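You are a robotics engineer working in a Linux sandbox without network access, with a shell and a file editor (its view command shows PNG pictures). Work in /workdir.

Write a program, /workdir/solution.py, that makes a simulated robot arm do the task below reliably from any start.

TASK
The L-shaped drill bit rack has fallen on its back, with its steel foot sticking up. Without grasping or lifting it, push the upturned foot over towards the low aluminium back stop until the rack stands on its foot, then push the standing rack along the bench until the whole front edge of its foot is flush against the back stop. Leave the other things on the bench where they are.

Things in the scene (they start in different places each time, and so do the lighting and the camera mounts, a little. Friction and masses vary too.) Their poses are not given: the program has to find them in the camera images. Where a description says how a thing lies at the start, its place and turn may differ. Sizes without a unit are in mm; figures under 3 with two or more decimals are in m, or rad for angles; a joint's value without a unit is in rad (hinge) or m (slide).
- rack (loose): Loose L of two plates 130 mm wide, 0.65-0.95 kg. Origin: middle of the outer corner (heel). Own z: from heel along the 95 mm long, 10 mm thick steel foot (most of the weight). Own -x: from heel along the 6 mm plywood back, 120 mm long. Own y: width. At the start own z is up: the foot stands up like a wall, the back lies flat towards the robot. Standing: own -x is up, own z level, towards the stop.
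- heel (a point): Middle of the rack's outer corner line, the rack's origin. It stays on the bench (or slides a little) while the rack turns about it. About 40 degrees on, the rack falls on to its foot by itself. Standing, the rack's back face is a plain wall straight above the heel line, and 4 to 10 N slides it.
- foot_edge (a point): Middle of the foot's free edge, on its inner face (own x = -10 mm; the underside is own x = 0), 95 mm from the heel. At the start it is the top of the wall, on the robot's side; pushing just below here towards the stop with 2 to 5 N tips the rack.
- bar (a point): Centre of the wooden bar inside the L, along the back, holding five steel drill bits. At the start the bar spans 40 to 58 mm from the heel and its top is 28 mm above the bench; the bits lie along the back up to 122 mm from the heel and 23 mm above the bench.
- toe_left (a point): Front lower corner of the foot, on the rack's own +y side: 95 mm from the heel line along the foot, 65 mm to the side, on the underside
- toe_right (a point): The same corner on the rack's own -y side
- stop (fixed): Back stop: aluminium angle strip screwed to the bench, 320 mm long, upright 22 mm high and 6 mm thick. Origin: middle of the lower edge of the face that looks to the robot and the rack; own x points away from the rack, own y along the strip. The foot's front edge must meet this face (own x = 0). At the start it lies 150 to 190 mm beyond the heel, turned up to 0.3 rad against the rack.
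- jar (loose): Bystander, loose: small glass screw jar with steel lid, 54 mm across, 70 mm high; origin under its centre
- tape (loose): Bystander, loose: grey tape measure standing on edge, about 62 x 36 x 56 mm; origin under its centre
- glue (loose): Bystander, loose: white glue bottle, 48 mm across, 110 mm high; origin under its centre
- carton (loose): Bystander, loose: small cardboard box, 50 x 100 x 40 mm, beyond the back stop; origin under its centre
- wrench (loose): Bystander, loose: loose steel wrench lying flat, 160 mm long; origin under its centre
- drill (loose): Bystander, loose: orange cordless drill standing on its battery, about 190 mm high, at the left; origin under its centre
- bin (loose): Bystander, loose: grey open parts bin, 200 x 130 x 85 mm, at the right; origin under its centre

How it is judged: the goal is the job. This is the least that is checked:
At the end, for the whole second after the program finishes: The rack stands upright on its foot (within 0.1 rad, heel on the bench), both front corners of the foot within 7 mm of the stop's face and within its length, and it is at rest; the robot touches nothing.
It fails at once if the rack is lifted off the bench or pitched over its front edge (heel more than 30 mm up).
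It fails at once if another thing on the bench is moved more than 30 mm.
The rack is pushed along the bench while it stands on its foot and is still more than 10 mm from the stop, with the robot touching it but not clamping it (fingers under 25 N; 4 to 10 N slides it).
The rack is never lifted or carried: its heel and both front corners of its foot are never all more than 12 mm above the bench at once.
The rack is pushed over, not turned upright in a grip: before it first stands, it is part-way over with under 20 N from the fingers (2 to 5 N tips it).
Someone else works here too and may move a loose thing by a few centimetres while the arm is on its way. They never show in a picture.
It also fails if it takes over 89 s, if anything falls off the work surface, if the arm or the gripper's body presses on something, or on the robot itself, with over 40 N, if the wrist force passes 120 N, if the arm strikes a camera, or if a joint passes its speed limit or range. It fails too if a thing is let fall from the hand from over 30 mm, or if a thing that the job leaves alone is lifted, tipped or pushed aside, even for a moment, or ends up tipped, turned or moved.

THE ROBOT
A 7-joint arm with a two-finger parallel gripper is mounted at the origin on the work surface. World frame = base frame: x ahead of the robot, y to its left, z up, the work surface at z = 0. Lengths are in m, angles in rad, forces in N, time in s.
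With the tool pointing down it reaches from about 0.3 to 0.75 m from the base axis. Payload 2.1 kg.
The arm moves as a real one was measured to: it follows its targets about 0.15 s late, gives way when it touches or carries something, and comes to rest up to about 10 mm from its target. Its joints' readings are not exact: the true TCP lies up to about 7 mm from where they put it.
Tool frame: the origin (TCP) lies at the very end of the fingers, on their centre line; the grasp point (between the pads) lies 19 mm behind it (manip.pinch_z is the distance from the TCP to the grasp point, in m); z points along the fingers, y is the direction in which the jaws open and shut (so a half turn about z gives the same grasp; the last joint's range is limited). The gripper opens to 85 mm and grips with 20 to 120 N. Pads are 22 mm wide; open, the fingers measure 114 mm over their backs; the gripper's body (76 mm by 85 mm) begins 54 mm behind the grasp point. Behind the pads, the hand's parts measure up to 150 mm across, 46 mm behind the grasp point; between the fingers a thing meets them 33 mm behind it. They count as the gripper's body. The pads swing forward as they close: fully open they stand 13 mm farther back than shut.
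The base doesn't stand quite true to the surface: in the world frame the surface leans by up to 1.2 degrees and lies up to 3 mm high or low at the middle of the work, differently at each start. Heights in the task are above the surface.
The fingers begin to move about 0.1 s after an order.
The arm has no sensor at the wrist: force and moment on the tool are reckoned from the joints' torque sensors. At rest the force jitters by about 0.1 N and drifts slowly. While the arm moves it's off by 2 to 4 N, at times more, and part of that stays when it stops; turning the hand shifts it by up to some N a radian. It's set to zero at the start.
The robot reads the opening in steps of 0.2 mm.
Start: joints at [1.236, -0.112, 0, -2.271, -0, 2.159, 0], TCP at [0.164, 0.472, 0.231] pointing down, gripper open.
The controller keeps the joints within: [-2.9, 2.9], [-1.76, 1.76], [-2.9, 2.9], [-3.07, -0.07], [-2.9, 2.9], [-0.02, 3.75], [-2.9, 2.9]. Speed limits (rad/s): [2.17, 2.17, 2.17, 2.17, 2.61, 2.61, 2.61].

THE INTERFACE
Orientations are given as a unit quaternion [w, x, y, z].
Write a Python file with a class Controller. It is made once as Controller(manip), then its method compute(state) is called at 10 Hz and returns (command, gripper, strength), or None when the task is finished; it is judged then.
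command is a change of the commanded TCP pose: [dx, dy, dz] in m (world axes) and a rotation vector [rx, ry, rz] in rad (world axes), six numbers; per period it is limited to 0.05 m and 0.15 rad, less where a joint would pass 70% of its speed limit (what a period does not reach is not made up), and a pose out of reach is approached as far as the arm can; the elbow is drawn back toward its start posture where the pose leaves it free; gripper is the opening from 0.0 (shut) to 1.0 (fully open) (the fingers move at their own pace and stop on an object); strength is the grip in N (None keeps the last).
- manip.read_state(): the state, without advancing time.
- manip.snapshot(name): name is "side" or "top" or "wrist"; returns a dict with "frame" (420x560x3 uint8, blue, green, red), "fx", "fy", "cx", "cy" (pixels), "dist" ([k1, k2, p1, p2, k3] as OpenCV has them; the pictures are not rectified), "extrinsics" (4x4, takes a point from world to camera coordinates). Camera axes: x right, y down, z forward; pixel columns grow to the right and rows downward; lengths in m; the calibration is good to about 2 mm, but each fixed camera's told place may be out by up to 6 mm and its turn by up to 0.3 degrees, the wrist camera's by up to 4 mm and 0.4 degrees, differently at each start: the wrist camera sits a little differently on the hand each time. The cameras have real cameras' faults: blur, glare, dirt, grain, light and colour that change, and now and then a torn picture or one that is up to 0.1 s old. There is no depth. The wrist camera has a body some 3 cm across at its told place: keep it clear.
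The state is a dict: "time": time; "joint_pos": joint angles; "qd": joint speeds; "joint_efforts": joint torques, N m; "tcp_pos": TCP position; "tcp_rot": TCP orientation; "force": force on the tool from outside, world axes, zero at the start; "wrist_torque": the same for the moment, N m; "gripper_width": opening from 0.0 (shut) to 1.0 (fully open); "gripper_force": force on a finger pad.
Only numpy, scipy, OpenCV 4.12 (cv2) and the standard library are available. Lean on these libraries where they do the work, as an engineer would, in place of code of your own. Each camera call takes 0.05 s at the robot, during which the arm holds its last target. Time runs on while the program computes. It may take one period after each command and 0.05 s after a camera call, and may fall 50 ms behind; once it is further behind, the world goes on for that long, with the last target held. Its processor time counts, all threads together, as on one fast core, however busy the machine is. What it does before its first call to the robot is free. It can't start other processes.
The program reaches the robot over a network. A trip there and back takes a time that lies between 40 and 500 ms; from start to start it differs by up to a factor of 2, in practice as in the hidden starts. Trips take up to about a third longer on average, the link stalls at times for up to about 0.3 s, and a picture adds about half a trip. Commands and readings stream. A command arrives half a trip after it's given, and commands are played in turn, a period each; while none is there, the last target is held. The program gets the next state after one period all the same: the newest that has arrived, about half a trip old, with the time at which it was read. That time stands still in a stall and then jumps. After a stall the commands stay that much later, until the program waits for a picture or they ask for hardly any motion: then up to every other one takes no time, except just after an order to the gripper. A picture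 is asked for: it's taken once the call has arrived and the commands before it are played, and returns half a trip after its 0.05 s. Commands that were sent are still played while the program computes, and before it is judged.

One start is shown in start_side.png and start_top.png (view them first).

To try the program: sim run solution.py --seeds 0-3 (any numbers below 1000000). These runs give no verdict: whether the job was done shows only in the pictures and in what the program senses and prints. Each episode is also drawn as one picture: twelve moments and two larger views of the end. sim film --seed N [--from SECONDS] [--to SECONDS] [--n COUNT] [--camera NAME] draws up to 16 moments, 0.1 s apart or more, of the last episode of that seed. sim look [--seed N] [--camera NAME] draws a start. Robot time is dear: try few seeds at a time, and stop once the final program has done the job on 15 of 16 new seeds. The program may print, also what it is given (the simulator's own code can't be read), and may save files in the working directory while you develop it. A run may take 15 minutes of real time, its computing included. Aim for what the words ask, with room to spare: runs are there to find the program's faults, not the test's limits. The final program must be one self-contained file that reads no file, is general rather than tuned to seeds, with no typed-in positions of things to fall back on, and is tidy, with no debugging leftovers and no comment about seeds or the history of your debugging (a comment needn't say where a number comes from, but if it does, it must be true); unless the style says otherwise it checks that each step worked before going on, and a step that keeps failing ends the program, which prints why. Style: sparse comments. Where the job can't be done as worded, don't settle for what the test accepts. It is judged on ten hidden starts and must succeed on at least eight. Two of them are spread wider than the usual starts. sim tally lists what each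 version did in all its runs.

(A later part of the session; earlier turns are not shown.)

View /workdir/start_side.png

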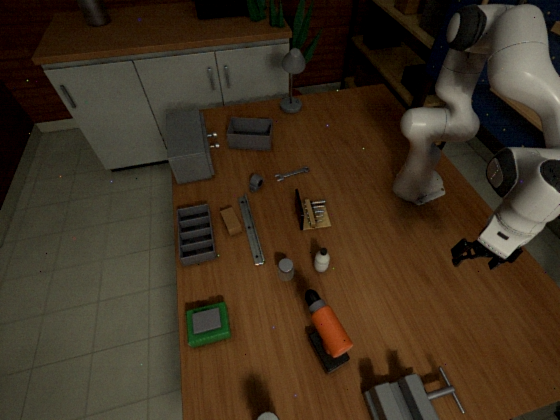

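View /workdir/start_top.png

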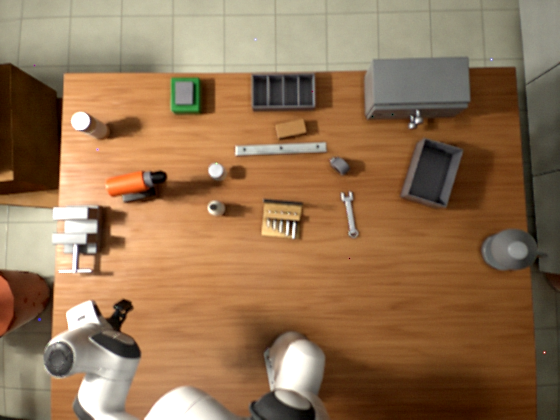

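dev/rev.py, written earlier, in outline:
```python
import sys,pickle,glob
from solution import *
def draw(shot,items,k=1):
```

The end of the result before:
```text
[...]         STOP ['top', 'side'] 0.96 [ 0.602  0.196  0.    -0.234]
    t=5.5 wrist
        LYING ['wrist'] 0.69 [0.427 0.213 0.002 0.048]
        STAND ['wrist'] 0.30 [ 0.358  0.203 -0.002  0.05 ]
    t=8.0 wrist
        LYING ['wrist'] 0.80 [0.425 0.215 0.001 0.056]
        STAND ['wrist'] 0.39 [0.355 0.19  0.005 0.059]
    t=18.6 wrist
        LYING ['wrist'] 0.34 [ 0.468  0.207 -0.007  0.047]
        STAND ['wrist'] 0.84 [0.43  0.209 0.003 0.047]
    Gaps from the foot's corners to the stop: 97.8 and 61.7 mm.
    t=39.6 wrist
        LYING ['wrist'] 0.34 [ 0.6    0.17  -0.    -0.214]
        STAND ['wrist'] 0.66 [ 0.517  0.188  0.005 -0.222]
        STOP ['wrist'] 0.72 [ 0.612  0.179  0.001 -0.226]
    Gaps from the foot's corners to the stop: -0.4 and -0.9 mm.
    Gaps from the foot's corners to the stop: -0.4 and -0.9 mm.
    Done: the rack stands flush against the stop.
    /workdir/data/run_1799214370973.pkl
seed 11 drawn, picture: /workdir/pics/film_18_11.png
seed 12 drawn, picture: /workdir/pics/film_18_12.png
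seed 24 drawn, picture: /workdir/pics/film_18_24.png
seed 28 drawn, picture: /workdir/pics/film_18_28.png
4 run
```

```bash
cd /workdir; python3 dev/rev.py data/run_1799214403369.pkl 3 | awk '$1>25 && $1<37 || $1>44 && $1<52'
```

View /tmp/a.png

View /workdir/pics/film_18_11.png

```text
25.2 push_home/move       [ 0.452  0.175  0.022 -0.439 -0.001  0.317] [  -9    3    8   -3   -1 -121] [-2.2  0.2 -0.2] 0.0 [ 0.72  0.25 -0.36 -2.55 -0.82  2.94  1.62]
25.5 push_home/settle/wai [ 0.456  0.171  0.018 -0.441  0.002  0.394] [ -6   0   4  -6   2 -56] [-2.2  1.9  0. ] 0.0 [ 0.86  0.29 -0.5  -2.53 -1.07  2.97  1.88]
25.8 push_home/settle/wai [ 0.461  0.17   0.015 -0.443  0.003  0.445] [-1 -2  1 -7  3 -5] [-2.6  2.4  1. ] 0.0 [ 0.93  0.32 -0.57 -2.51 -1.22  2.97  2.05]
26.1 push_home/settle/wai [ 0.464  0.17   0.014 -0.442  0.007  0.456] [ 1 -1  1 -6  7  6] [-2.4  1.2  0.8] 0.0 [ 0.94  0.33 -0.57 -2.5  -1.26  2.97  2.09]
26.4 push_home            [ 0.464  0.171  0.015 -0.44   0.008  0.458] [-4  0  1 -4  8  8] [-3.5  0.7  0.6] 0.0 [ 0.93  0.33 -0.57 -2.5  -1.28  2.97  2.1 ]
26.7 push_home            [ 0.464  0.171  0.014 -0.438  0.011  0.455] [-11   3   0  -2  11   5] [-3.2  1.  -0.2] 0.0 [ 0.91  0.33 -0.55 -2.5  -1.29  2.97  2.11]
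27.0 push_home            [ 0.47   0.171  0.015 -0.448  0.021  0.454] [-12   4   2 -13  21   4] [-2.   1.9 -0.9] 0.0 [ 0.87  0.33 -0.52 -2.48 -1.29  2.97  2.11]
27.3 push_home            [ 0.478  0.169  0.015 -0.45   0.025  0.454] [-12   4   2 -15  25   4] [-4.1  2.3  1.3] 1.6 [ 0.83  0.33 -0.49 -2.47 -1.29  2.97  2.1 ]
27.6 push_home            [ 0.479  0.17   0.014 -0.437  0.022  0.449] [-18   6   1 -15  27  -1] [-9.8  2.2  2.9] 3.3 [ 0.8   0.34 -0.46 -2.46 -1.29  2.97  2.08]
27.9 push_home            [ 0.485  0.168  0.014 -0.435  0.021  0.446] [-19   7   1 -34  34  -4] [-7.6  2.7  0.9] 2.9 [ 0.77  0.34 -0.44 -2.45 -1.27  2.97  2.05]
28.2 push_home            [ 0.492  0.166  0.014 -0.418  0.012  0.446] [-19   7   1 -38  33  -4] [-8.7  3.1  2.2] 2.9 [ 0.74  0.35 -0.42 -2.44 -1.25  2.97  2.  ]
28.5 push_home            [ 0.499  0.164  0.014 -0.398  0.001  0.446] [-19   6   1 -38  30  -4] [-10.1   3.8   2.3] 2.9 [ 0.71  0.36 -0.4  -2.42 -1.24  2.97  1.96]
28.8 push_home            [ 0.507  0.162  0.014 -0.379 -0.009  0.447] [-19   6   0 -40  27  -3] [-8.9  2.8  2.8] 3.0 [ 0.69  0.37 -0.39 -2.4  -1.22  2.97  1.91]
29.1 push_home            [ 0.514  0.159  0.013 -0.362 -0.018  0.448] [-19   6   0 -44  26  -2] [-8.8  2.   1.7] 2.9 [ 0.67  0.38 -0.38 -2.39 -1.21  2.97  1.87]
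29.4 push_home            [ 0.521  0.157  0.013 -0.344 -0.029  0.449] [-19   5   0 -46  23  -1] [-9.2  2.2  1.9] 2.8 [ 0.65  0.39 -0.37 -2.37 -1.2   2.97  1.83]
29.7 push_home            [ 0.528  0.155  0.013 -0.326 -0.039  0.451] [-19   5   0 -49  21   1] [-9.   1.9  1. ] 2.7 [ 0.64  0.4  -0.37 -2.36 -1.18  2.97  1.79]
30.0 push_home            [ 0.536  0.152  0.013 -0.308 -0.05   0.452] [-18   5   0 -52  18   2] [-8.   2.9  1.4] 2.5 [ 0.63  0.41 -0.36 -2.34 -1.17  2.97  1.75]
30.3 push_home            [ 0.543  0.15   0.013 -0.29  -0.061  0.454] [-17   4  -1 -51  13   4] [-8.   2.5  0.1] 2.4 [ 0.61  0.43 -0.36 -2.32 -1.15  2.97  1.7 ]
30.6 push_home            [ 0.551  0.147  0.013 -0.271 -0.073  0.454] [-13   2  -1 -37   3   4] [-6.1  3.4  0.5] 2.3 [ 0.6   0.44 -0.35 -2.31 -1.13  2.97  1.66]
30.9 push_home            [ 0.556  0.145  0.012 -0.256 -0.082  0.454] [-11   1  -1 -22  -6   4] [-7.5  3.   0.5] 2.3 [ 0.6   0.45 -0.35 -2.29 -1.12  2.97  1.62]
31.2 push_home            [ 0.559  0.145  0.013 -0.252 -0.085  0.453] [-12   1  -1 -18  -9   3] [-7.9  2.8  0.5] 2.3 [ 0.59  0.45 -0.35 -2.29 -1.1   2.97  1.6 ]
31.5 push_home            [ 0.562  0.144  0.013 -0.252 -0.086  0.451] [-12   1  -1 -18 -10   1] [-11.6   3.1   1.8] 4.1 [ 0.59  0.45 -0.35 -2.28 -1.07  2.97  1.58]
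31.8 push_home            [ 0.563  0.144  0.013 -0.25  -0.087  0.447] [-15   2  -1 -16 -11  -3] [-15.    3.    3.9] 6.2 [ 0.59  0.45 -0.35 -2.28 -1.05  2.97  1.55]
32.1 push_home            [ 0.563  0.143  0.013 -0.249 -0.088  0.443] [-19   2  -1 -15 -13  -7] [-18.    2.9   6.3] 7.8 [ 0.59  0.45 -0.35 -2.28 -1.03  2.97  1.53]
32.4 push_home/move       [ 0.563  0.143  0.013 -0.247 -0.088  0.438] [-15   1  -1 -13 -12 -12] [-22.    2.    9.2] 9.5 [ 0.59  0.45 -0.35 -2.28 -1.01  2.97  1.51]
32.7 push_home/move       [ 0.563  0.143  0.013 -0.247 -0.087  0.433] [  2  -3  -5 -13 -11 -17] [-25.5   1.7  13.3] 11.2 [ 0.59  0.45 -0.35 -2.29 -0.99  2.98  1.49]
33.0 push_home/move       [ 0.563  0.143  0.013 -0.243 -0.084  0.434] [ 19  -7  -8  -9  -8 -16] [-10.6   2.4   1.2] 4.2 [ 0.61  0.45 -0.37 -2.29 -0.99  2.99  1.49]
33.3 push_home/move       [ 0.561  0.147  0.015 -0.23  -0.087  0.445] [ 22  -4  -7   4 -11  -1] [-2.4  0.9 -1. ] 0.0 [ 0.67  0.46 -0.42 -2.3  -0.99  3.01  1.49]
33.6 push_home/move       [ 0.549  0.152  0.012 -0.228 -0.09   0.446] [ 14   0 -12   6 -23  48] [-1.5  1.4 -0.7] 0.0 [ 0.73  0.45 -0.47 -2.32 -1.    3.02  1.53]
33.9 push_home/move       [ 0.547  0.152  0.016 -0.23  -0.087  0.448] [ 20  -2 -15   4 -35 137] [-2.1  1.7  0.2] 0.0 [ 0.74  0.44 -0.48 -2.33 -1.01  3.02  1.53]
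34.2 push_home/move       [ 0.546  0.157  0.019 -0.233 -0.058  0.407] [ 28   1 -19   1 -23 199] [-2.5  0.5  0.7] 0.0 [ 0.66  0.42 -0.4  -2.35 -0.87  3.01  1.4 ]
34.5 push_home/move       [ 0.54   0.158  0.026 -0.239 -0.04   0.321] [ 31   0 -19  -5 -22 214] [-2.1  1.5 -0.2] 0.0 [ 0.5   0.37 -0.22 -2.36 -0.63  2.94  1.14]
34.8 push_home/move       [ 0.528  0.159  0.034 -0.241 -0.022  0.21 ] [ 25  -1 -16  -7 -17 180] [-0.9  1.7  0.2] 0.0 [ 0.34  0.32 -0.05 -2.36 -0.38  2.83  0.89]
35.1 push_home/move       [ 0.518  0.16   0.041 -0.241 -0.008  0.115] [ 18  -1 -11  -7  -8 115] [-1.4  1.6  0. ] 0.0 [ 0.26  0.3   0.05 -2.34 -0.2   2.73  0.72]
35.4 inspect/move         [ 0.512  0.161  0.045 -0.24   0.001  0.051] [ 12   0 -29  -6   1  51] [-0.6  1.1  0.6] 0.0 [ 0.22  0.3   0.08 -2.31 -0.11  2.65  0.63]
35.7 inspect/move         [ 0.51   0.162  0.047 -0.238  0.004  0.027] [ 10   1 -74  -4   4  27] [-1.7  2.2 -0.9] 0.0 [ 0.22  0.3   0.09 -2.3  -0.07  2.62  0.6 ]
36.0 inspect/move         [ 0.514  0.162  0.075 -0.239  0.006  0.029] [ 14   2 -93  -5   6  29] [-0.7  0.2  0.2] 0.0 [ 0.22  0.24  0.09 -2.29 -0.06  2.56  0.59]
36.3 inspect/move         [ 0.514  0.161  0.131 -0.241  0.005  0.032] [ 14   1 -59  -7   5  32] [-2.3  1.6 -0.1] 0.0 [ 0.22  0.13  0.09 -2.27 -0.04  2.43  0.58]
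36.6 inspect/move         [ 0.513  0.16   0.173 -0.242  0.003  0.032] [-11   5 -27  -7   3  32] [-1.3  1.3  0.6] 0.0 [ 0.22  0.05  0.09 -2.24 -0.03  2.33  0.57]
36.9 inspect/move         [ 0.512  0.16   0.188 -0.24   0.002  0.03 ] [-66  18 -34  -6   2  30] [-1.9  0.3 -1.3] 0.0 [ 0.22  0.03  0.09 -2.23 -0.02  2.29  0.56]
44.3 push_home/settle/wai [ 0.542  0.148  0.015 -0.255 -0.1    0.396] [ -3   1   0   4   2 -54] [-3.4  1.2  0.6] 0.0 [ 0.82  0.44 -0.53 -2.37 -0.67  3.    1.25]
44.6 push_home/settle/wai [ 0.545  0.148  0.013 -0.257 -0.109  0.433] [  1   0  -2   2  -7 -17] [-3.1  1.9 -0.2] 0.0 [ 0.92  0.48 -0.62 -2.37 -0.69  3.04  1.31]
44.9 push_home/settle/wai [ 0.547  0.147  0.014 -0.255 -0.111  0.44 ] [  2   0   0   4  -9 -10] [-2.2  1.2 -1.1] 0.0 [ 0.94  0.49 -0.64 -2.37 -0.69  3.04  1.31]
45.2 push_home            [ 0.547  0.147  0.015 -0.253 -0.113  0.443] [ -4   1   0   6 -10  -7] [-2.8  1.1 -1.8] 0.0 [ 0.94  0.49 -0.65 -2.37 -0.69  3.05  1.31]
45.5 push_home            [ 0.548  0.147  0.015 -0.259 -0.11   0.445] [-11   3   0   0  -8  -5] [-2.7  0.3 -2. ] 0.0 [ 0.95  0.49 -0.65 -2.37 -0.68  3.05  1.31]
45.8 push_home            [ 0.551  0.145  0.015 -0.269 -0.105  0.447] [-13   3   1 -10  -3  -3] [-2.8  1.4 -1.1] 0.0 [ 0.95  0.5  -0.65 -2.36 -0.66  3.05  1.29]
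46.1 push_home            [ 0.559  0.142  0.016 -0.27  -0.107  0.452] [ -9   1   2 -27   3   2] [-2.9  1.9 -0.1] 0.0 [ 0.94  0.51 -0.65 -2.35 -0.63  3.05  1.26]
46.4 push_home            [ 0.562  0.141  0.016 -0.266 -0.109  0.452] [-10   1   2 -38  10   2] [-5.7  0.7  1. ] 1.8 [ 0.94  0.52 -0.65 -2.34 -0.61  3.05  1.24]
46.7 push_home            [ 0.563  0.141  0.017 -0.246 -0.117  0.448] [-12   1   2 -19   2  -2] [-7.9  1.4  3.4] 3.0 [ 0.94  0.52 -0.65 -2.34 -0.59  3.06  1.2 ]
47.0 push_home            [ 0.563  0.141  0.016 -0.237 -0.119  0.443] [-16   2   2 -10  -1  -7] [-16.5   1.2  10.2] 6.8 [ 0.93  0.52 -0.65 -2.34 -0.57  3.06  1.18]
47.3 push_home            [ 0.563  0.141  0.016 -0.239 -0.116  0.439] [-19   3   1 -11   2 -11] [-18.9   1.6  10.9] 7.8 [ 0.93  0.52 -0.64 -2.34 -0.55  3.06  1.16]
47.6 push_home/move       [ 0.564  0.141  0.016 -0.241 -0.113  0.436] [-15   2   0 -14   6 -14] [-24.    1.2  14.5] 10.1 [ 0.93  0.52 -0.64 -2.34 -0.53  3.06  1.14]
47.9 push_home/move       [ 0.564  0.141  0.016 -0.243 -0.11   0.432] [  2  -2  -3 -16   9 -18] [-27.4   1.7  17.1] 11.9 [ 0.93  0.52 -0.63 -2.34 -0.5   3.06  1.12]
48.2 push_home/move       [ 0.563  0.142  0.015 -0.244 -0.109  0.431] [ 19  -5  -7 -16  10 -19] [-12.4   0.7   6.4] 4.6 [ 0.93  0.52 -0.63 -2.34 -0.49  3.06  1.11]
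48.5 push_home/move       [ 0.56   0.146  0.015 -0.232 -0.107  0.441] [21 -2 -8 -5 11 -5] [-2.1  1.6 -0.5] 0.0 [ 0.97  0.52 -0.66 -2.36 -0.48  3.08  1.11]
48.8 push_home/move       [ 0.547  0.151  0.015 -0.221 -0.115  0.446] [ 12   1 -11  10 -10  47] [-3.2  2.   0.7] 0.0 [ 1.05  0.52 -0.72 -2.4  -0.46  3.1   1.11]
49.1 push_home/move       [ 0.545  0.15   0.017 -0.232 -0.111  0.449] [ 17  -1 -15   5 -29 137] [-2.2  2.6  0.5] 0.0 [ 1.08  0.52 -0.74 -2.41 -0.45  3.1   1.11]
49.4 push_home/move       [ 0.544  0.152  0.017 -0.238 -0.091  0.426] [ 25  -2 -22   6 -36 219] [-2.8  2.1 -0.7] 0.0 [ 1.02  0.5  -0.69 -2.41 -0.41  3.09  1.06]
49.7 push_home/move       [ 0.537  0.153  0.023 -0.25  -0.064  0.339] [ 27  -3 -22   1 -36 232] [-2.7  1.4  0.5] 0.0 [ 0.85  0.41 -0.52 -2.4  -0.32  2.99  0.94]
50.0 push_home/move       [ 0.529  0.156  0.032 -0.261 -0.036  0.24 ] [ 25  -3 -18  -4 -28 209] [-1.7  1.8  0.2] 0.0 [ 0.68  0.35 -0.35 -2.38 -0.19  2.88  0.79]
50.3 push_home/move       [ 0.52   0.158  0.039 -0.27  -0.012  0.138] [ 19  -1 -13 -11 -12 138] [-1.4  0.6 -0.3] 0.0 [ 0.55  0.32 -0.22 -2.35 -0.05  2.76  0.66]
50.6 inspect/move         [ 0.514  0.16   0.043 -0.276  0.005  0.065] [ 13   1 -31 -17   5  65] [-0.7  1.5 -0.5] 0.0 [ 0.47  0.3  -0.15 -2.32  0.03  2.68  0.58]
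50.9 inspect/move         [ 0.511  0.161  0.045 -0.277  0.011  0.037] [ 10   2 -76 -18  11  37] [-2.   0.6  0. ] 0.0 [ 0.44  0.3  -0.12 -2.31  0.05  2.64  0.55]
51.2 inspect/move         [ 0.514  0.165  0.072 -0.278  0.022  0.033] [ 13   6 -96 -19  22  33] [-2.2  1.3  0.1] 0.0 [ 0.43  0.25 -0.12 -2.3   0.05  2.58  0.55]
51.5 inspect/move         [ 0.514  0.168  0.124 -0.278  0.037  0.026] [ 13   9 -66 -19  37  26] [-2.2  0.4  0.4] 0.0 [ 0.42  0.14 -0.11 -2.28  0.05  2.46  0.55]
51.8 inspect/move         [ 0.512  0.168  0.17  -0.27   0.042  0.022] [-13  15 -29 -11  42  22] [-1.7  2.   0.3] 0.0 [ 0.41  0.05 -0.1  -2.25  0.04  2.35  0.55]
```

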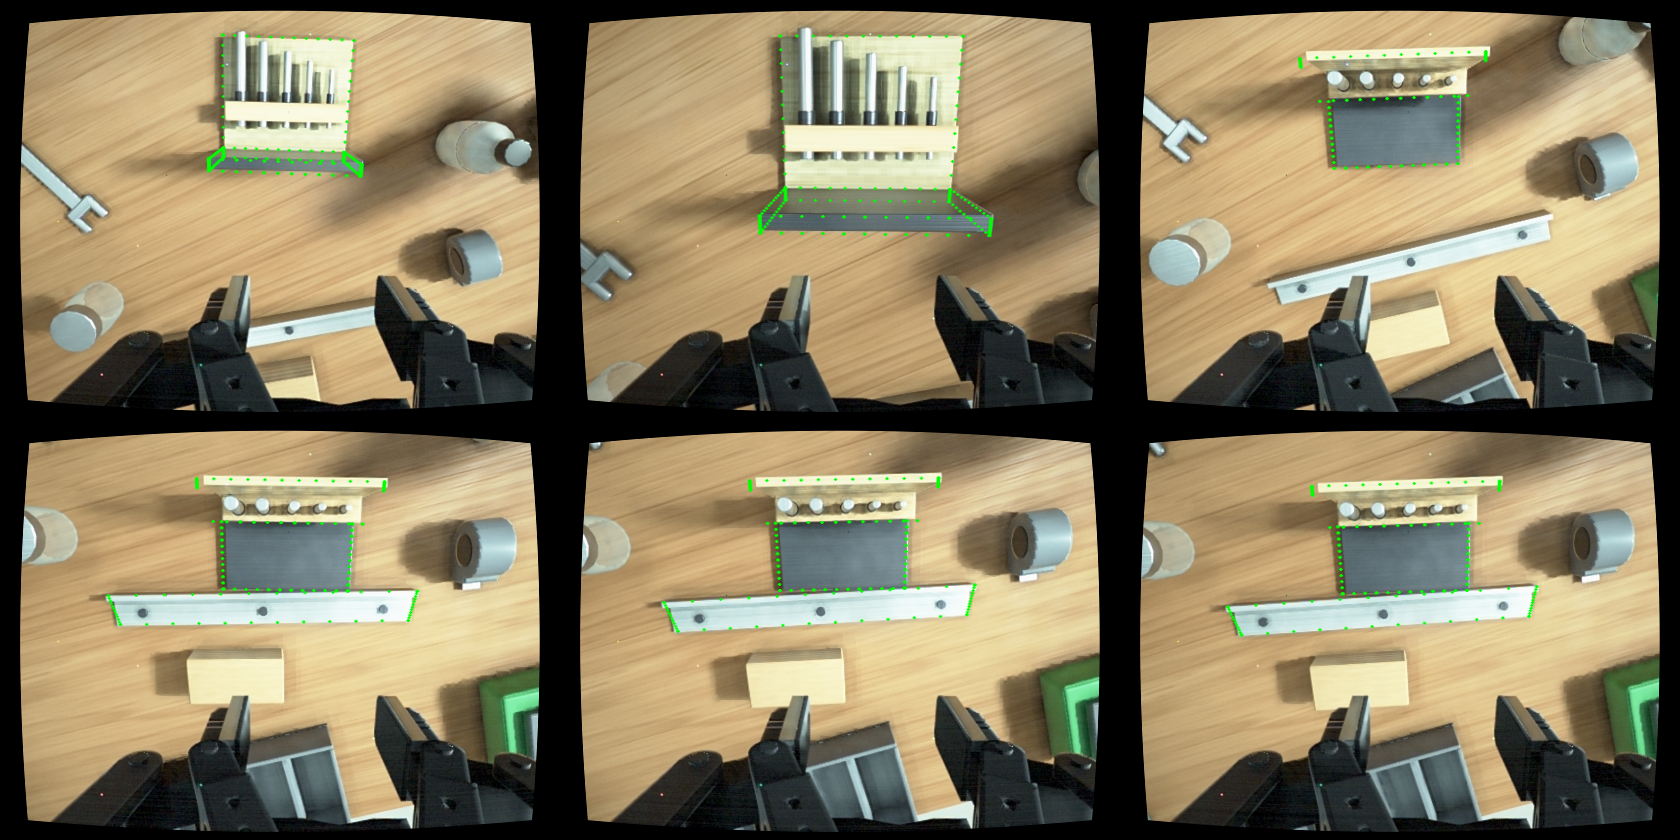

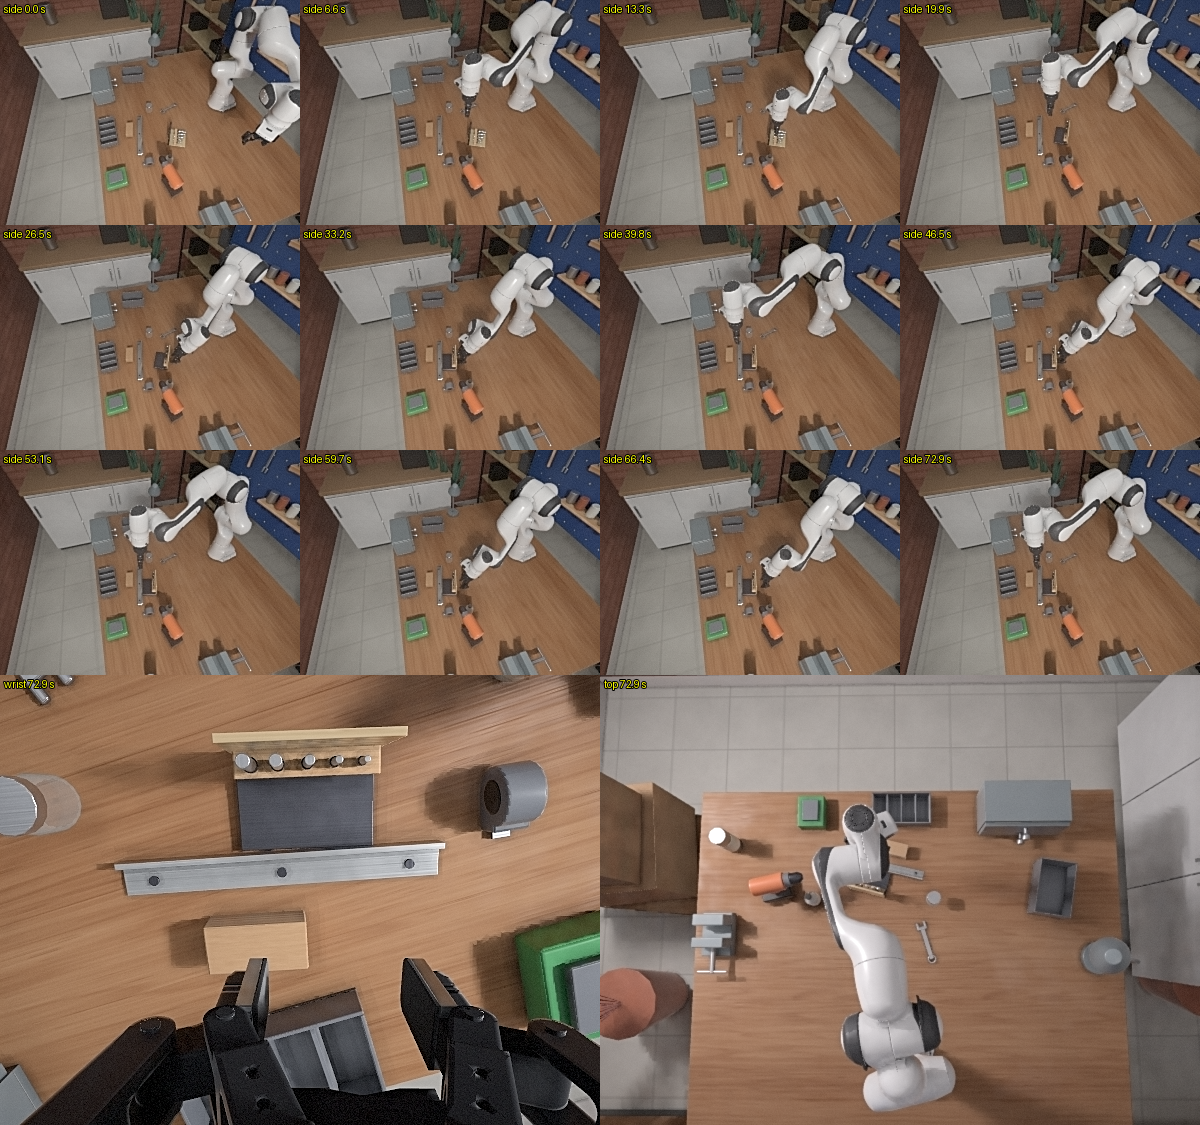

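```bash
cd /workdir; cat > dev/multi.py <<'E'
import sys;sys.path[:0]=['dev']
from rev import *
f=[]
for fn in sys.argv[1:]:
    pics,log,fits=pickle.load(open(fn,'rb'))
    W=[p for p in pics if p['name']=='wrist'];seen={}
    for p in W: seen[p['t']]=p
    W=list(seen.values());W=[W[1],W[2],W[-1]]
    for p in W:
        F=[x for x in fits if p['id'] in x[1]]
        best=max([x for x in F if x[0]!='STOP'],key=lambda x:x[2])
        f.append(draw(p,[(MOD[x[0]],Pose(*x[3])) for x in [best]+[x for x in F if x[0]=='STOP']])[:300])
sheet(f,3)
E
python3 dev/multi.py data/run_1799214375353.pkl data/run_1799214372820.pkl data/run_1799214370973.pkl; sim tally
```

View /tmp/a.png

```text
version 1, dev/probe.py: 1 runs, on seeds 0; peak wrist force 2 N, highest fall 0 mm, largest shift of a thing to be left alone 0 mm
version 2, dev/still.py: 12 runs, on seeds 10-21; peak wrist force 0 N, highest fall 0 mm, largest shift of a thing to be left alone 0 mm
version 3, dev/logged.py: 1 runs, on seeds 0; peak wrist force 26 N, highest fall 1 mm, largest shift of a thing to be left alone 0 mm
version 4, dev/logged.py: 4 runs, on seeds 11-12,24,28; peak wrist force 30 N, highest fall 1 mm, largest shift of a thing to be left alone 0 mm
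The program as it stands hasn't run.
```

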